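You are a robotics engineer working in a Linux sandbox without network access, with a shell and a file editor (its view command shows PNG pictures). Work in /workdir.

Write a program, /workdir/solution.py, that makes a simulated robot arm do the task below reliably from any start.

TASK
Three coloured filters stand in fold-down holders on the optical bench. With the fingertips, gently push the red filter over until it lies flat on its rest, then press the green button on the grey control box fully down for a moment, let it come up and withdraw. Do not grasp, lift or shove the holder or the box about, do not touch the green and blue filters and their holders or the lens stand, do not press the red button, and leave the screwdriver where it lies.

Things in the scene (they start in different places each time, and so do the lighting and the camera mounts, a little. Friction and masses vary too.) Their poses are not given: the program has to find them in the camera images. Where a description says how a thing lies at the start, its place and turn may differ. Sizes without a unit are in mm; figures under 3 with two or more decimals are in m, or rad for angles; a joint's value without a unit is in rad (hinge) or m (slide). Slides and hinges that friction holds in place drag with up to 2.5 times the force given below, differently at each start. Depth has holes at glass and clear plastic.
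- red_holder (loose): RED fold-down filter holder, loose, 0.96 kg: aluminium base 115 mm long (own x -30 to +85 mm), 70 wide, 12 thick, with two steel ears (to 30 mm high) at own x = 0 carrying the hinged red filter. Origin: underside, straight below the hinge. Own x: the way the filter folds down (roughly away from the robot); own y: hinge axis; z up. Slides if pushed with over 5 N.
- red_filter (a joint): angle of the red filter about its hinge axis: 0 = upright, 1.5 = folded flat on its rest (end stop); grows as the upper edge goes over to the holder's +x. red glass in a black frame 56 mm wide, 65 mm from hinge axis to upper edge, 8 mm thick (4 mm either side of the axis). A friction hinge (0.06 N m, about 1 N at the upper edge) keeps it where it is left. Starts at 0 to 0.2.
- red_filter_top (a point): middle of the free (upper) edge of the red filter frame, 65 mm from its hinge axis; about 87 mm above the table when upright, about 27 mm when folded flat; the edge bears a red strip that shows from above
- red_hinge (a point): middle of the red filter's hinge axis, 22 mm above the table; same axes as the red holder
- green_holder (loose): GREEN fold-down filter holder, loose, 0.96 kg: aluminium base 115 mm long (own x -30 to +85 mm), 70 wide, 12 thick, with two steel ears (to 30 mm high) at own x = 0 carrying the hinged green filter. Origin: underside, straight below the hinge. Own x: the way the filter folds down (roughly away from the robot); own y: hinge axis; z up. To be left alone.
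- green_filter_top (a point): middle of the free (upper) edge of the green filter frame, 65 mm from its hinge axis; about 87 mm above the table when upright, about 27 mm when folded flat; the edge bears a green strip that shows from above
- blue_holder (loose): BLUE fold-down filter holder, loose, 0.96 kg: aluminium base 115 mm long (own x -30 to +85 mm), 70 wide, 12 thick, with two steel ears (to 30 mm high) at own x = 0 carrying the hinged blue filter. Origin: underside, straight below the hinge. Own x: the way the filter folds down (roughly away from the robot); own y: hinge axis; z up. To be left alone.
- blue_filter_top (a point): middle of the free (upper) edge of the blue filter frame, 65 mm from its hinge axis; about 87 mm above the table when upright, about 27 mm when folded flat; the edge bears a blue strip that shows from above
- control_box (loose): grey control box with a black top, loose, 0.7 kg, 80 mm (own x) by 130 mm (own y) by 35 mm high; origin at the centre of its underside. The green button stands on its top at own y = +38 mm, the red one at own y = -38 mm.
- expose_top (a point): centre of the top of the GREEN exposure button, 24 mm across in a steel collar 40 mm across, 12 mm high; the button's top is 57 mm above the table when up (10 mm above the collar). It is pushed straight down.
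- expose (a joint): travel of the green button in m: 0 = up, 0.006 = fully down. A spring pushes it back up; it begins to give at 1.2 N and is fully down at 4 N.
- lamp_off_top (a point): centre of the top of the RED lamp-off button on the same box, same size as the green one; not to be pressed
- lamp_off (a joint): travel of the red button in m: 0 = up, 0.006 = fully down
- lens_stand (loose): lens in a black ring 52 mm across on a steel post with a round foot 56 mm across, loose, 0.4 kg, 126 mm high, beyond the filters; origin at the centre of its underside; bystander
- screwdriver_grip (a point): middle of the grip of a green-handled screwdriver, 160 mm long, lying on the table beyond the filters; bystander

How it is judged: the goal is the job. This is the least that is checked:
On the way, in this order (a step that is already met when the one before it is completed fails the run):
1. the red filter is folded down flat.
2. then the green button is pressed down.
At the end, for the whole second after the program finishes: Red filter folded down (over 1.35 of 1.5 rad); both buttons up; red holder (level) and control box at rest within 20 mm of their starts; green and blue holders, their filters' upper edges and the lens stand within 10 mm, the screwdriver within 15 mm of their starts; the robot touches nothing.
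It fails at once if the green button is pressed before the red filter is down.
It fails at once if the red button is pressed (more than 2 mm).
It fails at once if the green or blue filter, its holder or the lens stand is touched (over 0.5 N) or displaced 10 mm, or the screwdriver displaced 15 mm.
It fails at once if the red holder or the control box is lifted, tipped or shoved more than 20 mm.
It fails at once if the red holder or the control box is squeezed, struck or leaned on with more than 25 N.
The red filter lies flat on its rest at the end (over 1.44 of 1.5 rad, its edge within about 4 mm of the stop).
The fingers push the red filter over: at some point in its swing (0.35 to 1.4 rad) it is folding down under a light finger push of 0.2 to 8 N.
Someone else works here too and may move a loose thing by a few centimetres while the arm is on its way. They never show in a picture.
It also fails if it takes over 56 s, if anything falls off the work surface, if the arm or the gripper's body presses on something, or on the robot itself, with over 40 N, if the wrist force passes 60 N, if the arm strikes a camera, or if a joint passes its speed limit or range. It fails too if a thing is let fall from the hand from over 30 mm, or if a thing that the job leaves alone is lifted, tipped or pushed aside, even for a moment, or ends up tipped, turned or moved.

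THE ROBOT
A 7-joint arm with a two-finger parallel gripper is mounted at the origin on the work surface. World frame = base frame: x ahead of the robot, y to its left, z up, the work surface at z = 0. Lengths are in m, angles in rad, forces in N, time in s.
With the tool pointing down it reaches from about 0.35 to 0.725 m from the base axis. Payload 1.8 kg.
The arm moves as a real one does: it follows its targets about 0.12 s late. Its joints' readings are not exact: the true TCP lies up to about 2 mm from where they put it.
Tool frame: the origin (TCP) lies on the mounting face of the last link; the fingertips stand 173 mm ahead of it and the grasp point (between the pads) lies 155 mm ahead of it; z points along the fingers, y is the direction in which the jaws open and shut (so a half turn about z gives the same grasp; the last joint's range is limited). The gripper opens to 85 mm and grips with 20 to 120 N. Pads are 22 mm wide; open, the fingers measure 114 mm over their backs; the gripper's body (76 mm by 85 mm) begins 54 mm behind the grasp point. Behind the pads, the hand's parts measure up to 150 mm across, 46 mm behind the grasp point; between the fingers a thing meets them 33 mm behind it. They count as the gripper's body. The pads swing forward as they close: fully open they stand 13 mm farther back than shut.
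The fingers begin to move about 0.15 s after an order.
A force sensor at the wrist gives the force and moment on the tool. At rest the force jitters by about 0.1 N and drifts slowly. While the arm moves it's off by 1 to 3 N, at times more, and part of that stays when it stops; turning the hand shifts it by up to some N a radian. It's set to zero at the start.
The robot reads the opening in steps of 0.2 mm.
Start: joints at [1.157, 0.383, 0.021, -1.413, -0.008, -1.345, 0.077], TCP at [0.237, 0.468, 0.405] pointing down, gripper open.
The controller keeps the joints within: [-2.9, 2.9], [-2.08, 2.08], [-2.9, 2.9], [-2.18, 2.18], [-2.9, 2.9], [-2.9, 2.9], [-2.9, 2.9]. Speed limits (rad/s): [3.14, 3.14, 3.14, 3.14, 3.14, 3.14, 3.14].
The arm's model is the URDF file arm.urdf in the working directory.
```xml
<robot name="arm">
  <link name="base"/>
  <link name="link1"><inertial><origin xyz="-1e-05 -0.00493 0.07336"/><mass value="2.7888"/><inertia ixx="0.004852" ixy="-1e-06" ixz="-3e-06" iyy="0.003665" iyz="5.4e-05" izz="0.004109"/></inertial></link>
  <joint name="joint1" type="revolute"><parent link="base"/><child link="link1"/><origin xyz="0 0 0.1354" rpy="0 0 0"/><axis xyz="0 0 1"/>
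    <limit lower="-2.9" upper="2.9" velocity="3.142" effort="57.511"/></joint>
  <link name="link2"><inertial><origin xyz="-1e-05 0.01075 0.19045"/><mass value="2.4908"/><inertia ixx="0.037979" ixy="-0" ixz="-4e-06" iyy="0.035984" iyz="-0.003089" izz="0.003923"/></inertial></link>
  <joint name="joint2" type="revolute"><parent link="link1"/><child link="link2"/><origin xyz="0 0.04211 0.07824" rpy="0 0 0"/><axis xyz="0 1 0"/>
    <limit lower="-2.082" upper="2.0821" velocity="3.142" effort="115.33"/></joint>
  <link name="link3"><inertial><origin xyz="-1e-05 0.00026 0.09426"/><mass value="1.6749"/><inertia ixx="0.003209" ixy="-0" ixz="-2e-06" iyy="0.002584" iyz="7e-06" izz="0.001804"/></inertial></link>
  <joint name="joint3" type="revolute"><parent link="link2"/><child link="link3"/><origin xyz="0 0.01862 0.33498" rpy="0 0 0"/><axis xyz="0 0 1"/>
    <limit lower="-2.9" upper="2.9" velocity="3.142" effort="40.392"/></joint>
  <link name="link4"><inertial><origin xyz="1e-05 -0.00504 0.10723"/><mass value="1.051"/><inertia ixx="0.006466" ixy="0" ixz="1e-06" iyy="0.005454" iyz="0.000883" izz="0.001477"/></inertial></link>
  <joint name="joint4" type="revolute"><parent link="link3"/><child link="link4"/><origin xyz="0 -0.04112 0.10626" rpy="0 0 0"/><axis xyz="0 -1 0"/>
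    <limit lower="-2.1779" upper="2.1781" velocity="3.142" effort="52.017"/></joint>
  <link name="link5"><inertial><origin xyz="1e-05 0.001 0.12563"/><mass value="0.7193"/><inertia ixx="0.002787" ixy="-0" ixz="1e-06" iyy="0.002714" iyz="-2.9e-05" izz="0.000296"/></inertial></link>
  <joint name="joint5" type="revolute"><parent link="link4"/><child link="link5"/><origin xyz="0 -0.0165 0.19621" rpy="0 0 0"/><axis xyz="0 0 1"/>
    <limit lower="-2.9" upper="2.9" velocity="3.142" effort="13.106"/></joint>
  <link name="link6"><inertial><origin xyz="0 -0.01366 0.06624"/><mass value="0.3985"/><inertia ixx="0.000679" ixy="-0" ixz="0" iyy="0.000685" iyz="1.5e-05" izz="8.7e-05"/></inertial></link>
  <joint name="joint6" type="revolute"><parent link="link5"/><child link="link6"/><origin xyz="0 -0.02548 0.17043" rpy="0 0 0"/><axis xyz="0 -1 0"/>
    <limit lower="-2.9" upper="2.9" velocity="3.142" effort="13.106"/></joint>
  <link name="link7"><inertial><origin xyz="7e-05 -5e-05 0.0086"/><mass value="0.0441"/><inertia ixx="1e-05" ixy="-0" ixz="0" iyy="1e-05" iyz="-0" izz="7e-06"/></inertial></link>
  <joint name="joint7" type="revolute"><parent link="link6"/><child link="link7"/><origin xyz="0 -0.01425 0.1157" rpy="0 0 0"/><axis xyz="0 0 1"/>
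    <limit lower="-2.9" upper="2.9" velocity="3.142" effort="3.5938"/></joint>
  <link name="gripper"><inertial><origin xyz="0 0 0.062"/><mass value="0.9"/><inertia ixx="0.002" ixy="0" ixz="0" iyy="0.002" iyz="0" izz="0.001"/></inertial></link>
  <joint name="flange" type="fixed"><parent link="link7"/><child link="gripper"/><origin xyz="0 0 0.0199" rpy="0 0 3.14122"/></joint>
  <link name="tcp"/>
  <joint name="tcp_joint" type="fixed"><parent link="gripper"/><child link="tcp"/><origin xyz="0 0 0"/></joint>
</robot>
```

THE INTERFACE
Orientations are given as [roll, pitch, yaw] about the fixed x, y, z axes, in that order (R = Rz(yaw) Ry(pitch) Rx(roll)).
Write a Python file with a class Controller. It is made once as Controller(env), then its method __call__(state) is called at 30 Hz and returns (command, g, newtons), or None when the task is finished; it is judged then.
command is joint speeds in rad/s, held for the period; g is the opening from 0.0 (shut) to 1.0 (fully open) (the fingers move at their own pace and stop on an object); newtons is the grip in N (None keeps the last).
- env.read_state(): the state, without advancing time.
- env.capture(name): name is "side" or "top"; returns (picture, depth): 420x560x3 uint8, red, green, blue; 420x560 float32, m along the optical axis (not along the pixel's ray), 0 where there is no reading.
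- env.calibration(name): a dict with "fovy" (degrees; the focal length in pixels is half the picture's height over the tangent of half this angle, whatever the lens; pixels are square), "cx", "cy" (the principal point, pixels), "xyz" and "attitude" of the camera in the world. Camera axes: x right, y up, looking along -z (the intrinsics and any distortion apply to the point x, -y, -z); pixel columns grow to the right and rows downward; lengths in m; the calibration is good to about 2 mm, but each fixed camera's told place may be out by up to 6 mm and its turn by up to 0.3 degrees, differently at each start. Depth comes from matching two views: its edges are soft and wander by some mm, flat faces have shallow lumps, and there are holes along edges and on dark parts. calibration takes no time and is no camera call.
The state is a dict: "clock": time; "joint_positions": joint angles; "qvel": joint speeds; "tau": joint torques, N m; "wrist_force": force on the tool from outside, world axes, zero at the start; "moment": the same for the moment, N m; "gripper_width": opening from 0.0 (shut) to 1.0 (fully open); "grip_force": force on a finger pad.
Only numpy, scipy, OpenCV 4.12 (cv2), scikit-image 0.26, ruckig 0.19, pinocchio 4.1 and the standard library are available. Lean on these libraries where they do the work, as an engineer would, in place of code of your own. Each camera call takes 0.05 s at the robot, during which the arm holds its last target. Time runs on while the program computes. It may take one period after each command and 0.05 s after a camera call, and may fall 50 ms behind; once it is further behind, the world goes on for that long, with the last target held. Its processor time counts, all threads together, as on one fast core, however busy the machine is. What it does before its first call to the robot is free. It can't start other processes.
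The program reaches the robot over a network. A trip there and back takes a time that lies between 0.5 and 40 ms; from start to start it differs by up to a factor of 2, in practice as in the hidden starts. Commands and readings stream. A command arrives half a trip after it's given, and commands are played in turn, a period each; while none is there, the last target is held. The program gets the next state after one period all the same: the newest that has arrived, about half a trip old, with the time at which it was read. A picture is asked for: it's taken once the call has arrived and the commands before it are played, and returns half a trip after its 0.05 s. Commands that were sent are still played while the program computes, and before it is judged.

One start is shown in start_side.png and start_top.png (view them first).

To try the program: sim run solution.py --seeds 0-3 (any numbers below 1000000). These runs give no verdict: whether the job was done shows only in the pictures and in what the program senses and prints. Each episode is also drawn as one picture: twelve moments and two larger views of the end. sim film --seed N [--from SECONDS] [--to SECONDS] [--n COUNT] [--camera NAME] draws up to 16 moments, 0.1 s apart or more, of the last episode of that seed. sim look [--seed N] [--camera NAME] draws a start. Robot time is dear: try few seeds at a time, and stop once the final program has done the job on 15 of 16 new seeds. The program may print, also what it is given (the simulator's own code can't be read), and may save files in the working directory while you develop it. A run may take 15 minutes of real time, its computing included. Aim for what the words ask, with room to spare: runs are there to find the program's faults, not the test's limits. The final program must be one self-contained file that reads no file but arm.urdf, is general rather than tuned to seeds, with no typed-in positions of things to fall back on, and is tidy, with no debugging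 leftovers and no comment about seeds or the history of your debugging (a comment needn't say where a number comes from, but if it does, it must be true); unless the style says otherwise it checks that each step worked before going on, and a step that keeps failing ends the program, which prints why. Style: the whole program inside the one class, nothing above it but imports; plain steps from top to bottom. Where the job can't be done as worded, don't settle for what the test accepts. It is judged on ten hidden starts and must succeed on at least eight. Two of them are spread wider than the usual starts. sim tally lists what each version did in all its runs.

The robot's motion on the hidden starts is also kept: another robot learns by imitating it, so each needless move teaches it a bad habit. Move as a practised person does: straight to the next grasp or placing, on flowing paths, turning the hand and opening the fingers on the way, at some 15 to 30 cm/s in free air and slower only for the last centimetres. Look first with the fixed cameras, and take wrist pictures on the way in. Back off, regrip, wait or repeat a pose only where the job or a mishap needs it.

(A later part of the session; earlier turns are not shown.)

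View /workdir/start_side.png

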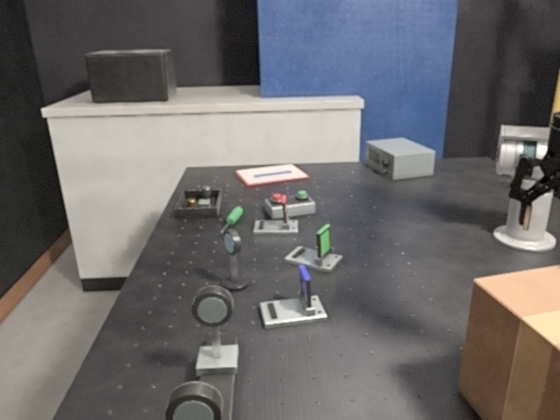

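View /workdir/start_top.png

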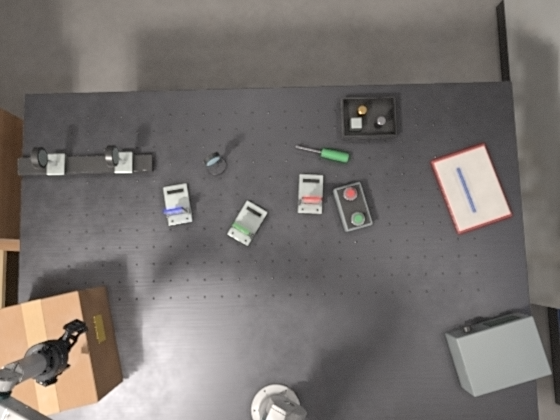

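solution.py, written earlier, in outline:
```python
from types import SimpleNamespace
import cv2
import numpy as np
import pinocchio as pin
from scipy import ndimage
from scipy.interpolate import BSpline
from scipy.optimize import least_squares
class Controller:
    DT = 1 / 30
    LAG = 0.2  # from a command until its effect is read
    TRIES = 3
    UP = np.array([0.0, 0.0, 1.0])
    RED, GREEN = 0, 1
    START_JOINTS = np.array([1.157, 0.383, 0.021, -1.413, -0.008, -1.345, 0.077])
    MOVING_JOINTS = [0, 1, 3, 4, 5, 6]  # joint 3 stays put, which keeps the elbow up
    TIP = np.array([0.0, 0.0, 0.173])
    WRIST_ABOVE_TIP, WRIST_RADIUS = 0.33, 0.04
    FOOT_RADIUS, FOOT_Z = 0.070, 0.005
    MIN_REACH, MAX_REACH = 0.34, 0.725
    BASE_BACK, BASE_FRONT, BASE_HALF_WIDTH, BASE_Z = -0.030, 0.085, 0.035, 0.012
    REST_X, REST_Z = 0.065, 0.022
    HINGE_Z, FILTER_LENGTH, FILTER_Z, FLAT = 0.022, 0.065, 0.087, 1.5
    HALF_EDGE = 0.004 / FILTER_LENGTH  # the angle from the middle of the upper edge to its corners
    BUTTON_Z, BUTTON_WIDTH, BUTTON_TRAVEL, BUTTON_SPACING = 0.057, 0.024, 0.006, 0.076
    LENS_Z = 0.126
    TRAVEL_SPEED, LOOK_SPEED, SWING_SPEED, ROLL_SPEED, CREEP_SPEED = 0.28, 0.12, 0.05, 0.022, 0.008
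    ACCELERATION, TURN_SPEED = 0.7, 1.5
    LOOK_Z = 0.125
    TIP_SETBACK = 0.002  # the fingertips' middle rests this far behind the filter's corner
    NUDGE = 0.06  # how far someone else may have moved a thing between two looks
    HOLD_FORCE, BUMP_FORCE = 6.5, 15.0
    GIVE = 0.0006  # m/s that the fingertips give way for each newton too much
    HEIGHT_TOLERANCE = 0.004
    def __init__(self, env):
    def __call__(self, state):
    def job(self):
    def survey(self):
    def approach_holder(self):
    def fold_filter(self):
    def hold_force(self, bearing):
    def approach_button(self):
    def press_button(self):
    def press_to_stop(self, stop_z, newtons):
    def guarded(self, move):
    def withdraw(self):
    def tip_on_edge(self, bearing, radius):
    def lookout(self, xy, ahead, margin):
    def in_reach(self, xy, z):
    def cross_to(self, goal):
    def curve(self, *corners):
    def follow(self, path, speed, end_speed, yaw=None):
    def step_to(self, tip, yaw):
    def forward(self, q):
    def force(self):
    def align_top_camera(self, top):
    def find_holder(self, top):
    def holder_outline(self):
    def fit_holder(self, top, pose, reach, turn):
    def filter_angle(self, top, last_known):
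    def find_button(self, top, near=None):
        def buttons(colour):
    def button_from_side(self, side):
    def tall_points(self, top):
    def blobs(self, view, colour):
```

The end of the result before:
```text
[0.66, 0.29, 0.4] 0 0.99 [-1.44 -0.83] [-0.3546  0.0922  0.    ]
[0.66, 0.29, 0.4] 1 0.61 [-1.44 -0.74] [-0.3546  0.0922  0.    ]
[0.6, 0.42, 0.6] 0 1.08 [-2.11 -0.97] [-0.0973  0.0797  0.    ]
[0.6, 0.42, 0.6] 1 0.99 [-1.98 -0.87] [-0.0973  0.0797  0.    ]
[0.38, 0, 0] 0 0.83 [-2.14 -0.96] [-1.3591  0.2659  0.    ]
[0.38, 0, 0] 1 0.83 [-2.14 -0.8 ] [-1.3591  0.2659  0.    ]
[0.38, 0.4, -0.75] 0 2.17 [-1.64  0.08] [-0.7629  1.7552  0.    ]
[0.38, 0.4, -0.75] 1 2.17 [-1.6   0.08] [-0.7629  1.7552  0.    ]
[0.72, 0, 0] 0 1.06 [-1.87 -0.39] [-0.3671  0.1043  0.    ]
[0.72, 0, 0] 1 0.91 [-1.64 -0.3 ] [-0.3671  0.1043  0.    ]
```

```bash
cd /workdir; sim run solution.py --seeds 1000-1007 | grep -v printed
```

```text
seed 1000: ran (13.1 s)
  peaks (forces smoothed over 0.04 s; joint_speed as a share of its limit): {'wrist_N': 9.36, 'joint_speed': 0.38}
    Done: the red filter is flat and the green button has been pressed.
seed 1001: ran (13.67 s, 0.14 s of it while the program computed)
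  peaks (forces smoothed over 0.04 s; joint_speed as a share of its limit): {'wrist_N': 10.06, 'joint_speed': 0.19}
    Done: the red filter is flat and the green button has been pressed.
seed 1002: ran (13.93 s, 0.14 s of it while the program computed)
  peaks (forces smoothed over 0.04 s; joint_speed as a share of its limit): {'wrist_N': 9.6, 'joint_speed': 0.25}
    Done: the red filter is flat and the green button has been pressed.
seed 1003: ran (13.86 s, 0.16 s of it while the program computed)
  peaks (forces smoothed over 0.04 s; joint_speed as a share of its limit): {'wrist_N': 9.67, 'joint_speed': 0.26}
    Done: the red filter is flat and the green button has been pressed.
seed 1004: ran (12.74 s)
  peaks (forces smoothed over 0.04 s; joint_speed as a share of its limit): {'wrist_N': 8.99, 'joint_speed': 0.47}
    Done: the red filter is flat and the green button has been pressed.
seed 1005: ran (13.62 s, 0.11 s of it while the program computed)
  peaks (forces smoothed over 0.04 s; joint_speed as a share of its limit): {'wrist_N': 9.62, 'joint_speed': 0.18}
    Done: the red filter is flat and the green button has been pressed.
seed 1006: ran (13.31 s, 0.05 s of it while the program computed)
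  peaks (forces smoothed over 0.04 s; joint_speed as a share of its limit): {'wrist_N': 10.31, 'joint_speed': 0.25}
    Done: the red filter is flat and the green button has been pressed.
seed 1007: ran (13.47 s, 0.05 s of it while the program computed)
  peaks (forces smoothed over 0.04 s; joint_speed as a share of its limit): {'wrist_N': 9.91, 'joint_speed': 0.2}
    Done: the red filter is flat and the green button has been pressed.
seed 1000 drawn, picture: /workdir/pics/film_47_1000.png
seed 1001 drawn, picture: /workdir/pics/film_47_1001.png
seed 1002 drawn, picture: /workdir/pics/film_47_1002.png
seed 1003 drawn, picture: /workdir/pics/film_47_1003.png
seed 1004 drawn, picture: /workdir/pics/film_47_1004.png
seed 1005 drawn, picture: /workdir/pics/film_47_1005.png
seed 1006 drawn, picture: /workdir/pics/film_47_1006.png
seed 1007 drawn, picture: /workdir/pics/film_47_1007.png
8 run
```

```bash
cd /workdir; sim run solution.py --seeds 1008-1015 | grep -v -e printed -e drawn
cat > fin.py <<'E'
import cv2,glob,subprocess,numpy as np
rows=[]
for s in range(1000,1016):
    a=cv2.imread(subprocess.run(f'sim look --seed {s} --camera top',shell=True,capture_output=True,text=True).stdout.split()[-1])
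    f=cv2.imread(glob.glob(f'pics/film_*_{s}.png')[0]); b=cv2.resize(f[675:,:600],(560,420),interpolation=cv2.INTER_AREA)
    d=cv2.absdiff(cv2.GaussianBlur(a,(0,0),.8),cv2.GaussianBlur(b,(0,0),.8)); im=np.hstack([b[120:310,110:420],cv2.add(d,d)[120:310,110:420]]); cv2.putText(im,str(s),(2,185),0,.5,(0,255,255)); rows.append(im)
rows+=[rows[0]*0]*2
cv2.imwrite('z.png',np.vstack([np.hstack(rows[i:i+3]) for i in range(0,18,3)]))
E
python fin.py
```

View /workdir/z.png

View /workdir/pics/film_47_1004.png

```text
seed 1008: ran (14.33 s, 0.11 s of it while the program computed)
  peaks (forces smoothed over 0.04 s; joint_speed as a share of its limit): {'wrist_N': 9.89, 'joint_speed': 0.22}
    Done: the red filter is flat and the green button has been pressed.
seed 1009: ran (13.71 s, 0.13 s of it while the program computed)
  peaks (forces smoothed over 0.04 s; joint_speed as a share of its limit): {'wrist_N': 8.73, 'joint_speed': 0.17}
    Done: the red filter is flat and the green button has been pressed.
seed 1010: ran (13.01 s, 0.13 s of it while the program computed)
  peaks (forces smoothed over 0.04 s; joint_speed as a share of its limit): {'wrist_N': 11.4, 'joint_speed': 0.21}
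    Done: the red filter is flat and the green button has been pressed.
seed 1011: ran (13.54 s, 0.12 s of it while the program computed)
  peaks (forces smoothed over 0.04 s; joint_speed as a share of its limit): {'wrist_N': 10.08, 'joint_speed': 0.22}
    Done: the red filter is flat and the green button has been pressed.
seed 1012: ran (13.66 s)
  peaks (forces smoothed over 0.04 s; joint_speed as a share of its limit): {'wrist_N': 10.17, 'joint_speed': 0.21}
    Done: the red filter is flat and the green button has been pressed.
seed 1013: ran (13.18 s, 0.11 s of it while the program computed)
  peaks (forces smoothed over 0.04 s; joint_speed as a share of its limit): {'wrist_N': 9.03, 'joint_speed': 0.25}
    Done: the red filter is flat and the green button has been pressed.
seed 1014: ran (13.81 s, 0.05 s of it while the program computed)
  peaks (forces smoothed over 0.04 s; joint_speed as a share of its limit): {'wrist_N': 10.25, 'joint_speed': 0.23}
    Done: the red filter is flat and the green button has been pressed.
seed 1015: ran (13.48 s, 0.05 s of it while the program computed)
  peaks (forces smoothed over 0.04 s; joint_speed as a share of its limit): {'wrist_N': 10.57, 'joint_speed': 0.22}
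    Done: the red filter is flat and the green button has been pressed.
8 run
```

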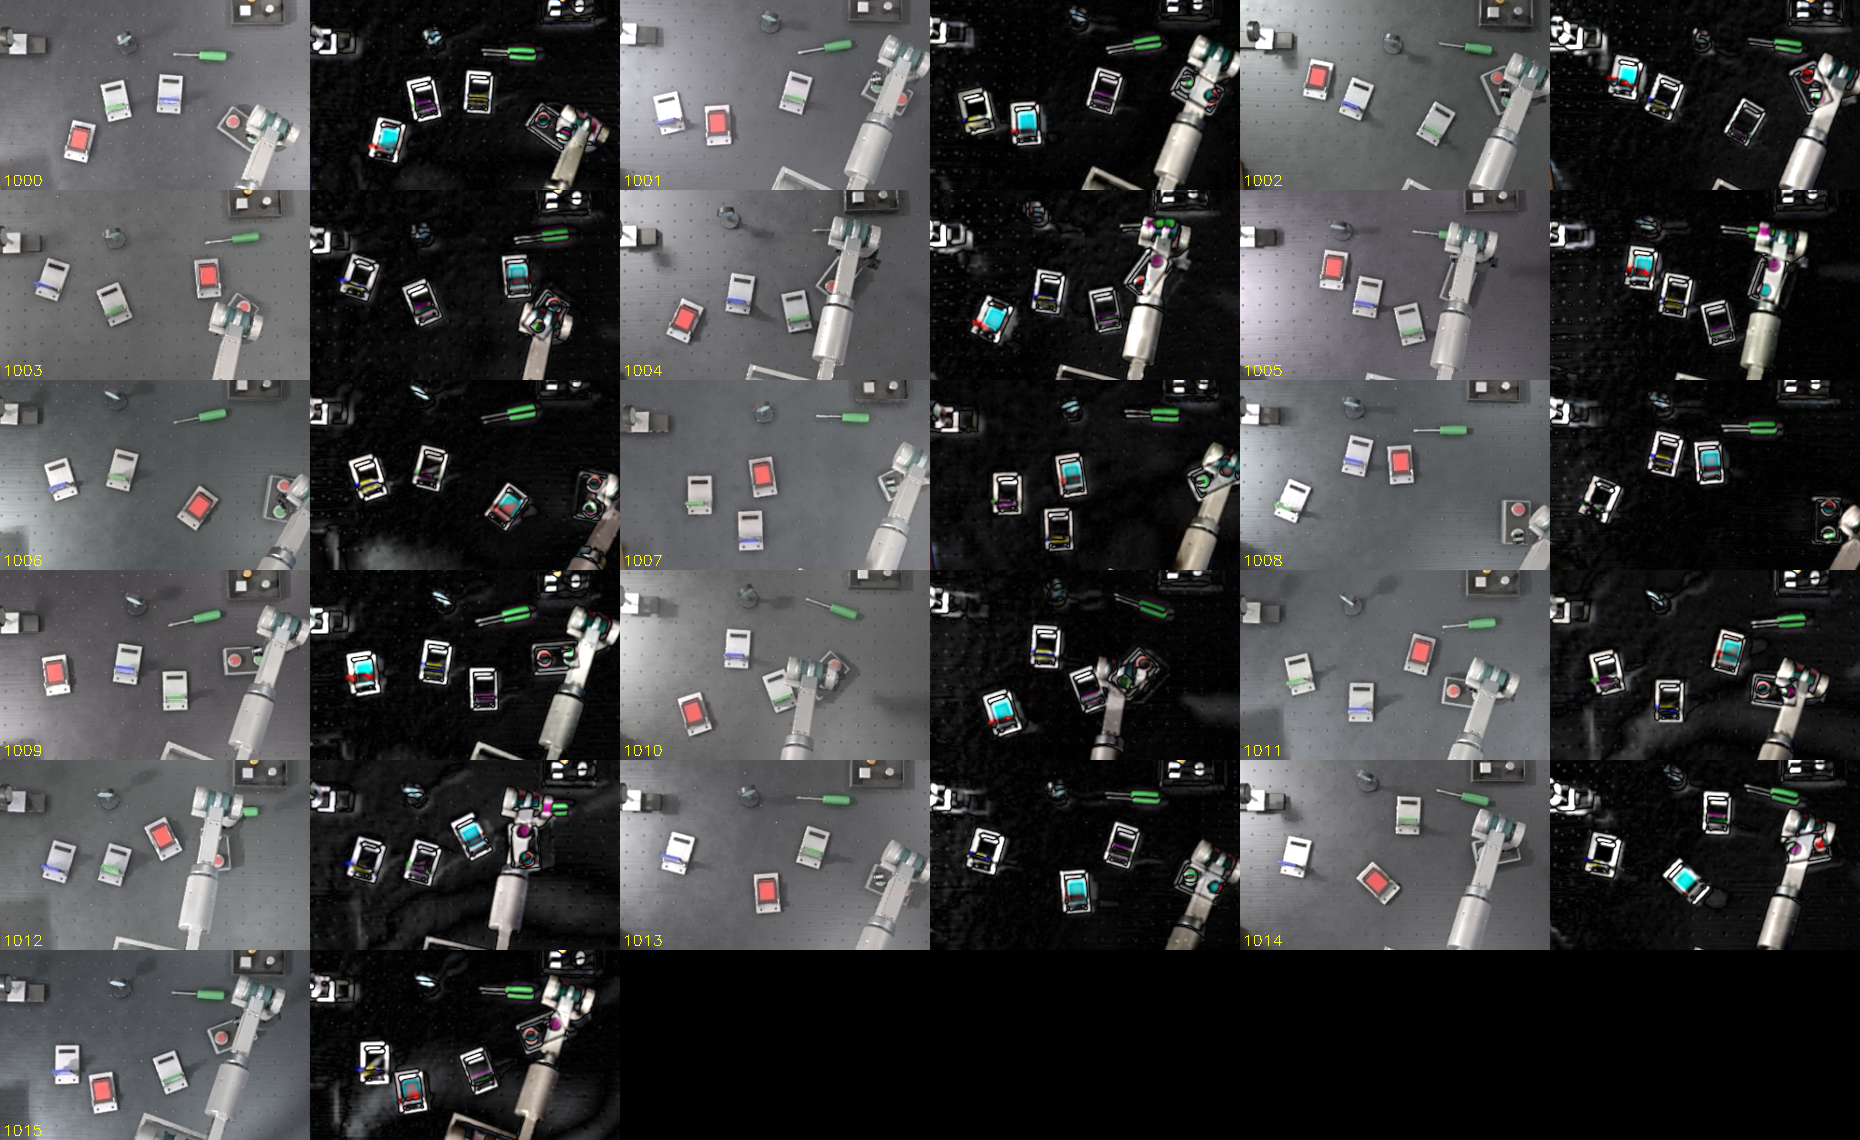

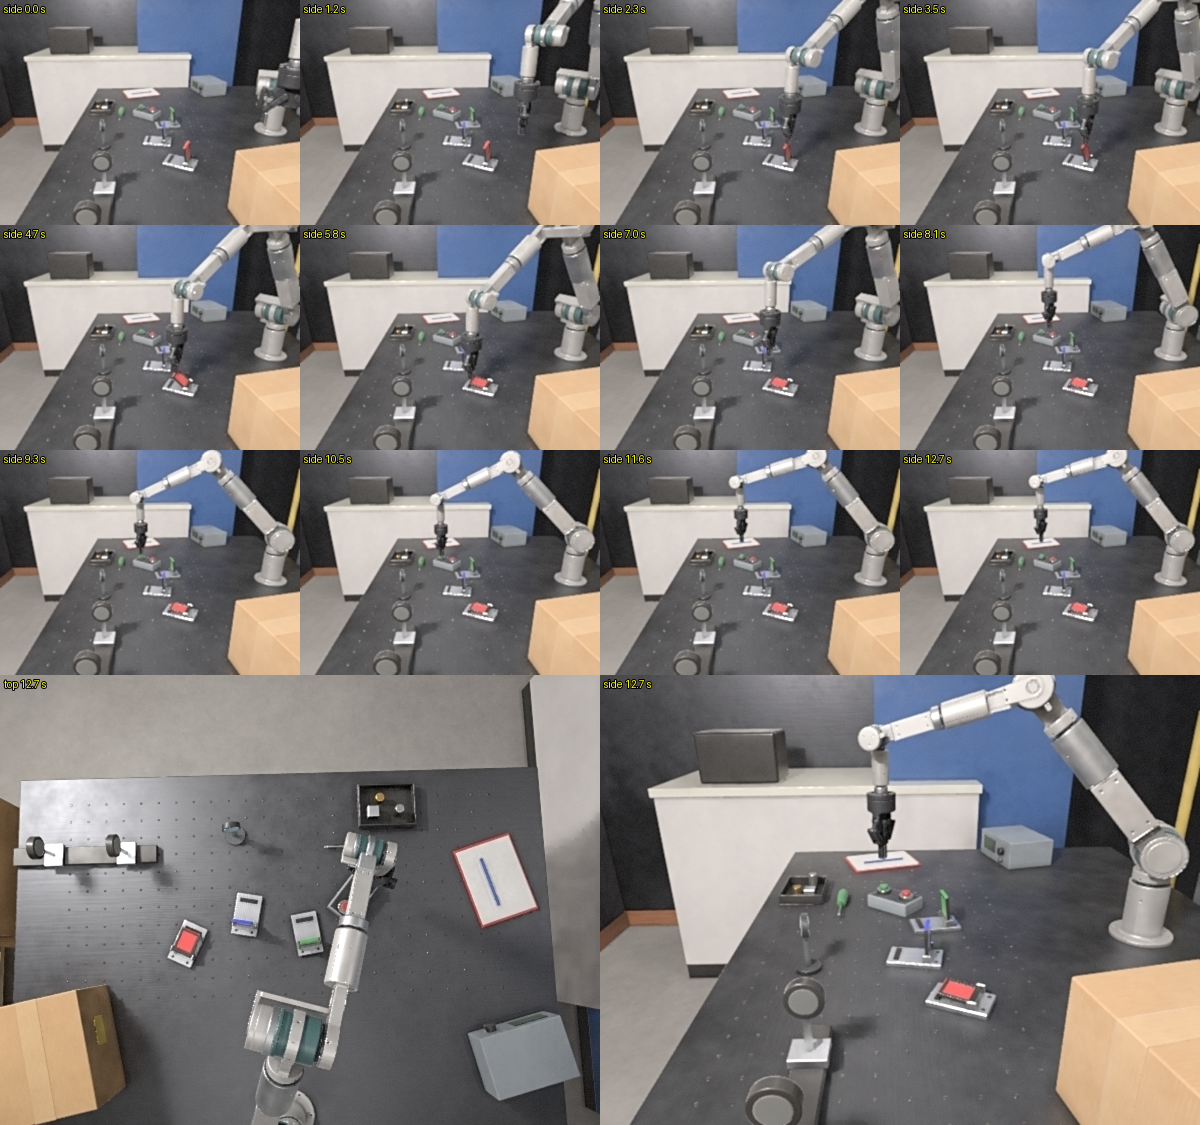

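```bash
cd /workdir; cat > fin2.py <<'E'
import cv2,glob,subprocess,numpy as np
rows=[]
for s in range(1000,1016):
    a=cv2.imread(subprocess.run(f'sim look --seed {s} --camera top',shell=True,capture_output=True,text=True).stdout.split()[-1])
    f=cv2.imread(glob.glob(f'pics/film_*_{s}.png')[0]); b=cv2.resize(f[675:,:600],(560,420),interpolation=cv2.INTER_AREA)
    S=cv2.SIFT_create(contrastThreshold=.01); (ka,da),(kb,db)=S.detectAndCompute(a,None),S.detectAndCompute(b,None)
    m=[x for x,y in cv2.BFMatcher().knnMatch(da,db,k=2) if x.distance<.75*y.distance]
    A=np.array([ka[x.queryIdx].pt for x in m]);B=np.array([kb[x.trainIdx].pt for x in m]); k=np.linalg.norm(A-B,axis=1)<10; A,B=A[k],B[k]
    H,inl=cv2.findHomography(B,A,cv2.RANSAC,.8); b=cv2.warpPerspective(b,H,(560,420))
    print(s,len(A),inl.sum(),np.median(B-A,0).round(1))
    d=cv2.absdiff(cv2.GaussianBlur(a,(0,0),1),cv2.GaussianBlur(b,(0,0),1)); im=np.hstack([b[120:310,110:420],cv2.add(d,d)[120:310,110:420]]); cv2.putText(im,str(s),(2,185),0,.5,(0,255,255)); rows.append(im)
rows+=[rows[0]*0]*2
cv2.imwrite('z.png',np.vstack([np.hstack(rows[i:i+3]) for i in range(0,18,3)]))
E
python fin2.py; sim tally | tail -30
```

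View /workdir/z.png

```text
1000 152 96 [2.2 3.6]
1001 237 172 [5.6 3.8]
1002 239 188 [5.1 4.6]
1003 165 122 [3.7 4.1]
1004 219 169 [4.3 3.7]
1005 218 142 [5.7 4.1]
1006 229 171 [5.2 3.2]
1007 103 53 [3.  4.2]
1008 239 155 [4.4 4.2]
1009 171 121 [4.1 3.7]
1010 239 165 [3.5 4.3]
1011 140 82 [3.3 4.2]
1012 133 76 [4.2 3.8]
1013 265 198 [5.3 4. ]
1014 238 161 [4.9 4.3]
1015 179 130 [4.9 3.7]
version 1, grab.py: 6 runs, on seeds 0-5; peak wrist force 0 N, highest fall 0 mm, largest shift of a thing to be left alone 0 mm
version 2, explore.py: 6 runs, on seeds 0-5; peak wrist force 6 N, highest fall 0 mm, largest shift of a thing to be left alone 0 mm
version 3, dev.py: 2 runs, on seeds 0-1; peak wrist force 10 N, highest fall 0 mm, largest shift of a thing to be left alone 10 mm
version 4, t.py: 1 runs, on seeds 2; peak wrist force 3 N, highest fall 0 mm, largest shift of a thing to be left alone 0 mm
version 5, dev.py: 4 runs, on seeds 0-3; peak wrist force 10 N, highest fall 0 mm, largest shift of a thing to be left alone 5 mm
version 6, fake.py: 4 runs, on seeds 4-7; peak wrist force 10 N, highest fall 0 mm, largest shift of a thing to be left alone 146 mm
version 7, dev.py: 4 runs, on seeds 0,2-3,6; peak wrist force 12 N, highest fall 0 mm, largest shift of a thing to be left alone 3 mm
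version 8, t.py: 1 runs, on seeds 3; peak wrist force 2 N, highest fall 0 mm, largest shift of a thing to be left alone 0 mm
version 9, dev.py: 8 runs, on seeds 104,110,124-125,127,134,136,145; peak wrist force 11 N, highest fall 0 mm, largest shift of a thing to be left alone 6 mm
version 10, fake.py: 3 runs, on seeds 0,2,6; peak wrist force 10 N, highest fall 0 mm, largest shift of a thing to be left alone 6 mm
version 11, solution.py as it stands: 16 runs, on seeds 1000-1015; peak wrist force 11 N, highest fall 0 mm, largest shift of a thing to be left alone 4 mm
```

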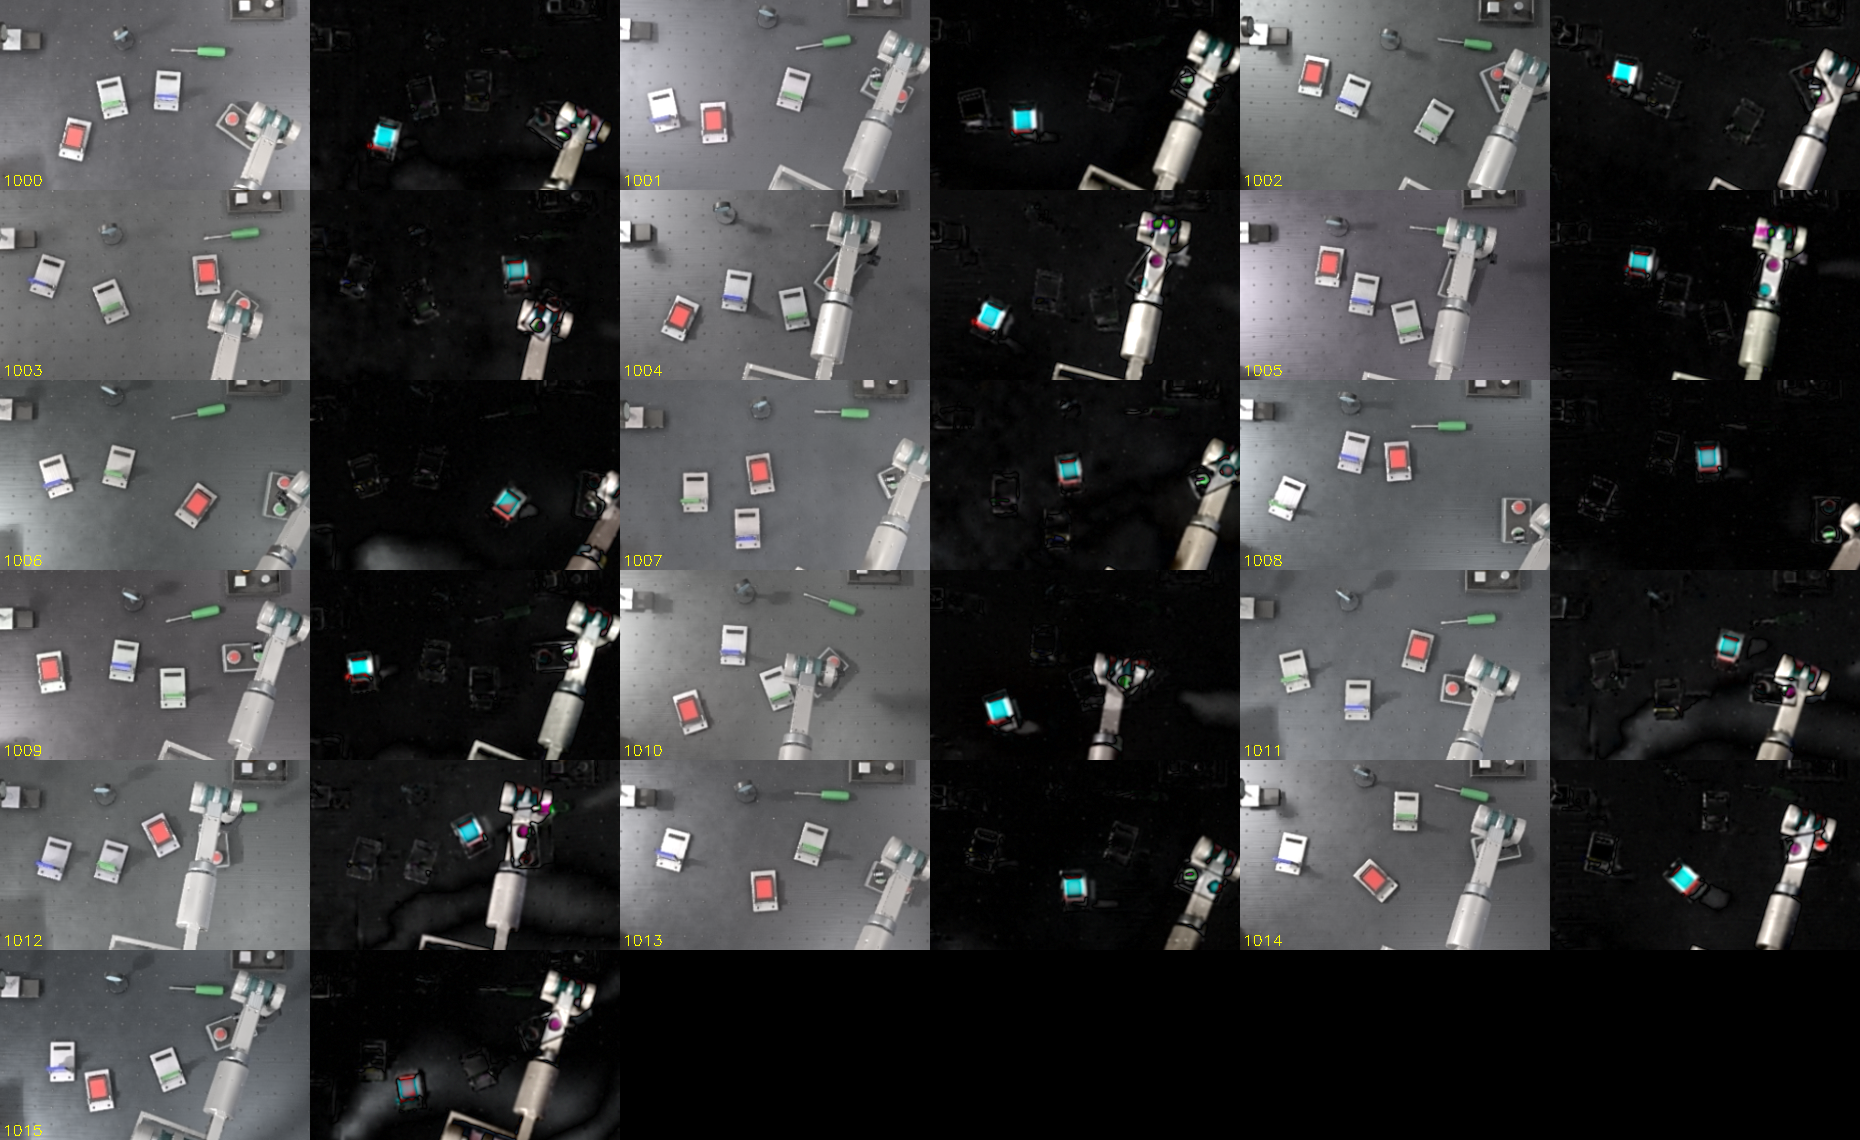

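```bash
cd /workdir; python - <<'E'
import pickle,glob,numpy as np,os
from types import SimpleNamespace as N
from solution import Controller as C
np.set_printoptions(precision=1,suppress=True,linewidth=200)
for f in sorted(glob.glob('old/*')+glob.glob('logs/*'),key=os.path.getmtime)[-14:]:
    L,pics,cal,h,b,cams=pickle.load(open(f,'rb')); c=C.__new__(C); c.cameras=cams
    S=[N(name='side',rgb=p[2].astype('f4'),depth=p[3]) for p in pics if p[0]=='side']; px=c.project('side',b); out=[]
    for col in(1,0):
        try:
            q=[min(c.blobs(s,col),key=lambda x:np.linalg.norm(x.pixel-px)).pixel for s in(S[0],S[-1])]; out.append((q[1]-q[0])*2.8)
        except ValueError: pass
    st=np.nonzero(np.diff(L[:,13])>0)[0][-1]; i=st+np.nonzero(L[st:,9]>1.2)[0][3]; j=np.nonzero(L[:,9]>5)[0][-1]
    k=np.nonzero(np.diff(L[:,13])<0)[0][0]
    print(f,'side mm g/r',out,'tip drift in press',(L[j,4:6]-L[i,4:6])*1e3,'liftoff',((L[j:j+6,4:7]-L[j,4:7])*1e3)[[2,4]].ravel())
E
```

```text
old/0.514_0.038.pkl side mm g/r [array([-0. ,  0.1]), array([-1.3,  0.3])] tip drift in press [-0. -0.] liftoff [-0.1  0.1  1.7 -2.2  1.1  8.8]
old/0.526_0.383.pkl side mm g/r [array([ 2.8, -0.1]), array([ 1. , -0.2])] tip drift in press [-0.  -0.1] liftoff [-0.4 -0.   1.1 -2.9 -0.2  7.3]
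old/0.499_0.018.pkl side mm g/r [array([ 2.4, -0.1]), array([ 2.1, -0.1])] tip drift in press [-0.  -0.1] liftoff [-0.9 -0.1  1.6 -3.4 -0.3  8.4]
old/0.622_0.231.pkl side mm g/r [array([1.7, 0.3]), array([-0.2, -0.2])] tip drift in press [-0.  0.] liftoff [-0.4  0.3  1.7 -2.2  1.9  8.5]
old/0.604_0.237.pkl side mm g/r [array([4. , 0.3]), array([5.3, 1. ])] tip drift in press [-0.8 -0. ] liftoff [-3.2  0.3  1.8 -5.7  1.   8.3]
old/0.653_0.005.pkl side mm g/r [array([2.6, 1.1]), array([78.4, 61.6])] tip drift in press [-0.  0.] liftoff [-0.8  0.3  1.6 -3.4  1.5  8.1]
old/0.619_0.011.pkl side mm g/r [array([ 4.3, -0. ]), array([3.4, 0.4])] tip drift in press [-0.1 -0.1] liftoff [-1.2  0.5  0.8 -4.3  1.5  5.5]
old/0.419_0.263.pkl side mm g/r [array([ 1.6, -0.8]), array([4.4, 0. ])] tip drift in press [-0.2 -0. ] liftoff [-3.2  0.9  1.5 -5.6  1.2  7.9]
old/0.405_0.221.pkl side mm g/r [array([ 1.7, -0.2]), array([ 97.4, -12.1])] tip drift in press [-0.1 -0.1] liftoff [-0.8  0.   1.5 -4.  -0.   7.9]
old/0.523_-0.052.pkl side mm g/r [array([ 0.2, -1.1]), array([-0.2, -0.2])] tip drift in press [0. 0.] liftoff [-0.1  0.1  1.4 -1.8  1.7  8.1]
old/0.557_0.201.pkl side mm g/r [array([1.6, 0.4]), array([0.7, 0.2])] tip drift in press [-0.  0.] liftoff [-0.8  0.2  2.2 -3.5  0.8  8.7]
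logs/0.513_0.247.pkl side mm g/r [array([5.4, 0.8]), array([1.2, 0.3])] tip drift in press [-0.2  0. ] liftoff [-3.5  1.4  1.5 -5.5  2.   8.1]
logs/0.499_0.018.pkl side mm g/r [array([4.4, 0.5]), array([2.8, 0.3])] tip drift in press [-0.4  0.1] liftoff [-3.1  1.2  1.4 -4.9  2.   7.7]
logs/0.526_0.383.pkl side mm g/r [array([4.8, 1.1]), array([3.4, 1.3])] tip drift in press [-0.6  0.2] liftoff [-2.6  0.8  0.9 -4.6  2.4  6.7]
```

```bash
cd /workdir; rm -rf data ex old logs looks __pycache__ z.png z2.png base.png r_*.png top_?.png side_?.png ed*.py grab.py view.py rect.py base.py zoom.py explore.py exv*.py salv.py off*.py tail.py plot.py dev.py fake.py t.py pv.py pb.py trk.py chg.py mom.py kin.py fin*.py; ls; sim tally | tail -1
```

```text
arm.urdf
pics
solution.py
start_side.png
start_top.png
version 11, solution.py as it stands: 16 runs, on seeds 1000-1015; peak wrist force 11 N, highest fall 0 mm, largest shift of a thing to be left alone 4 mm
```

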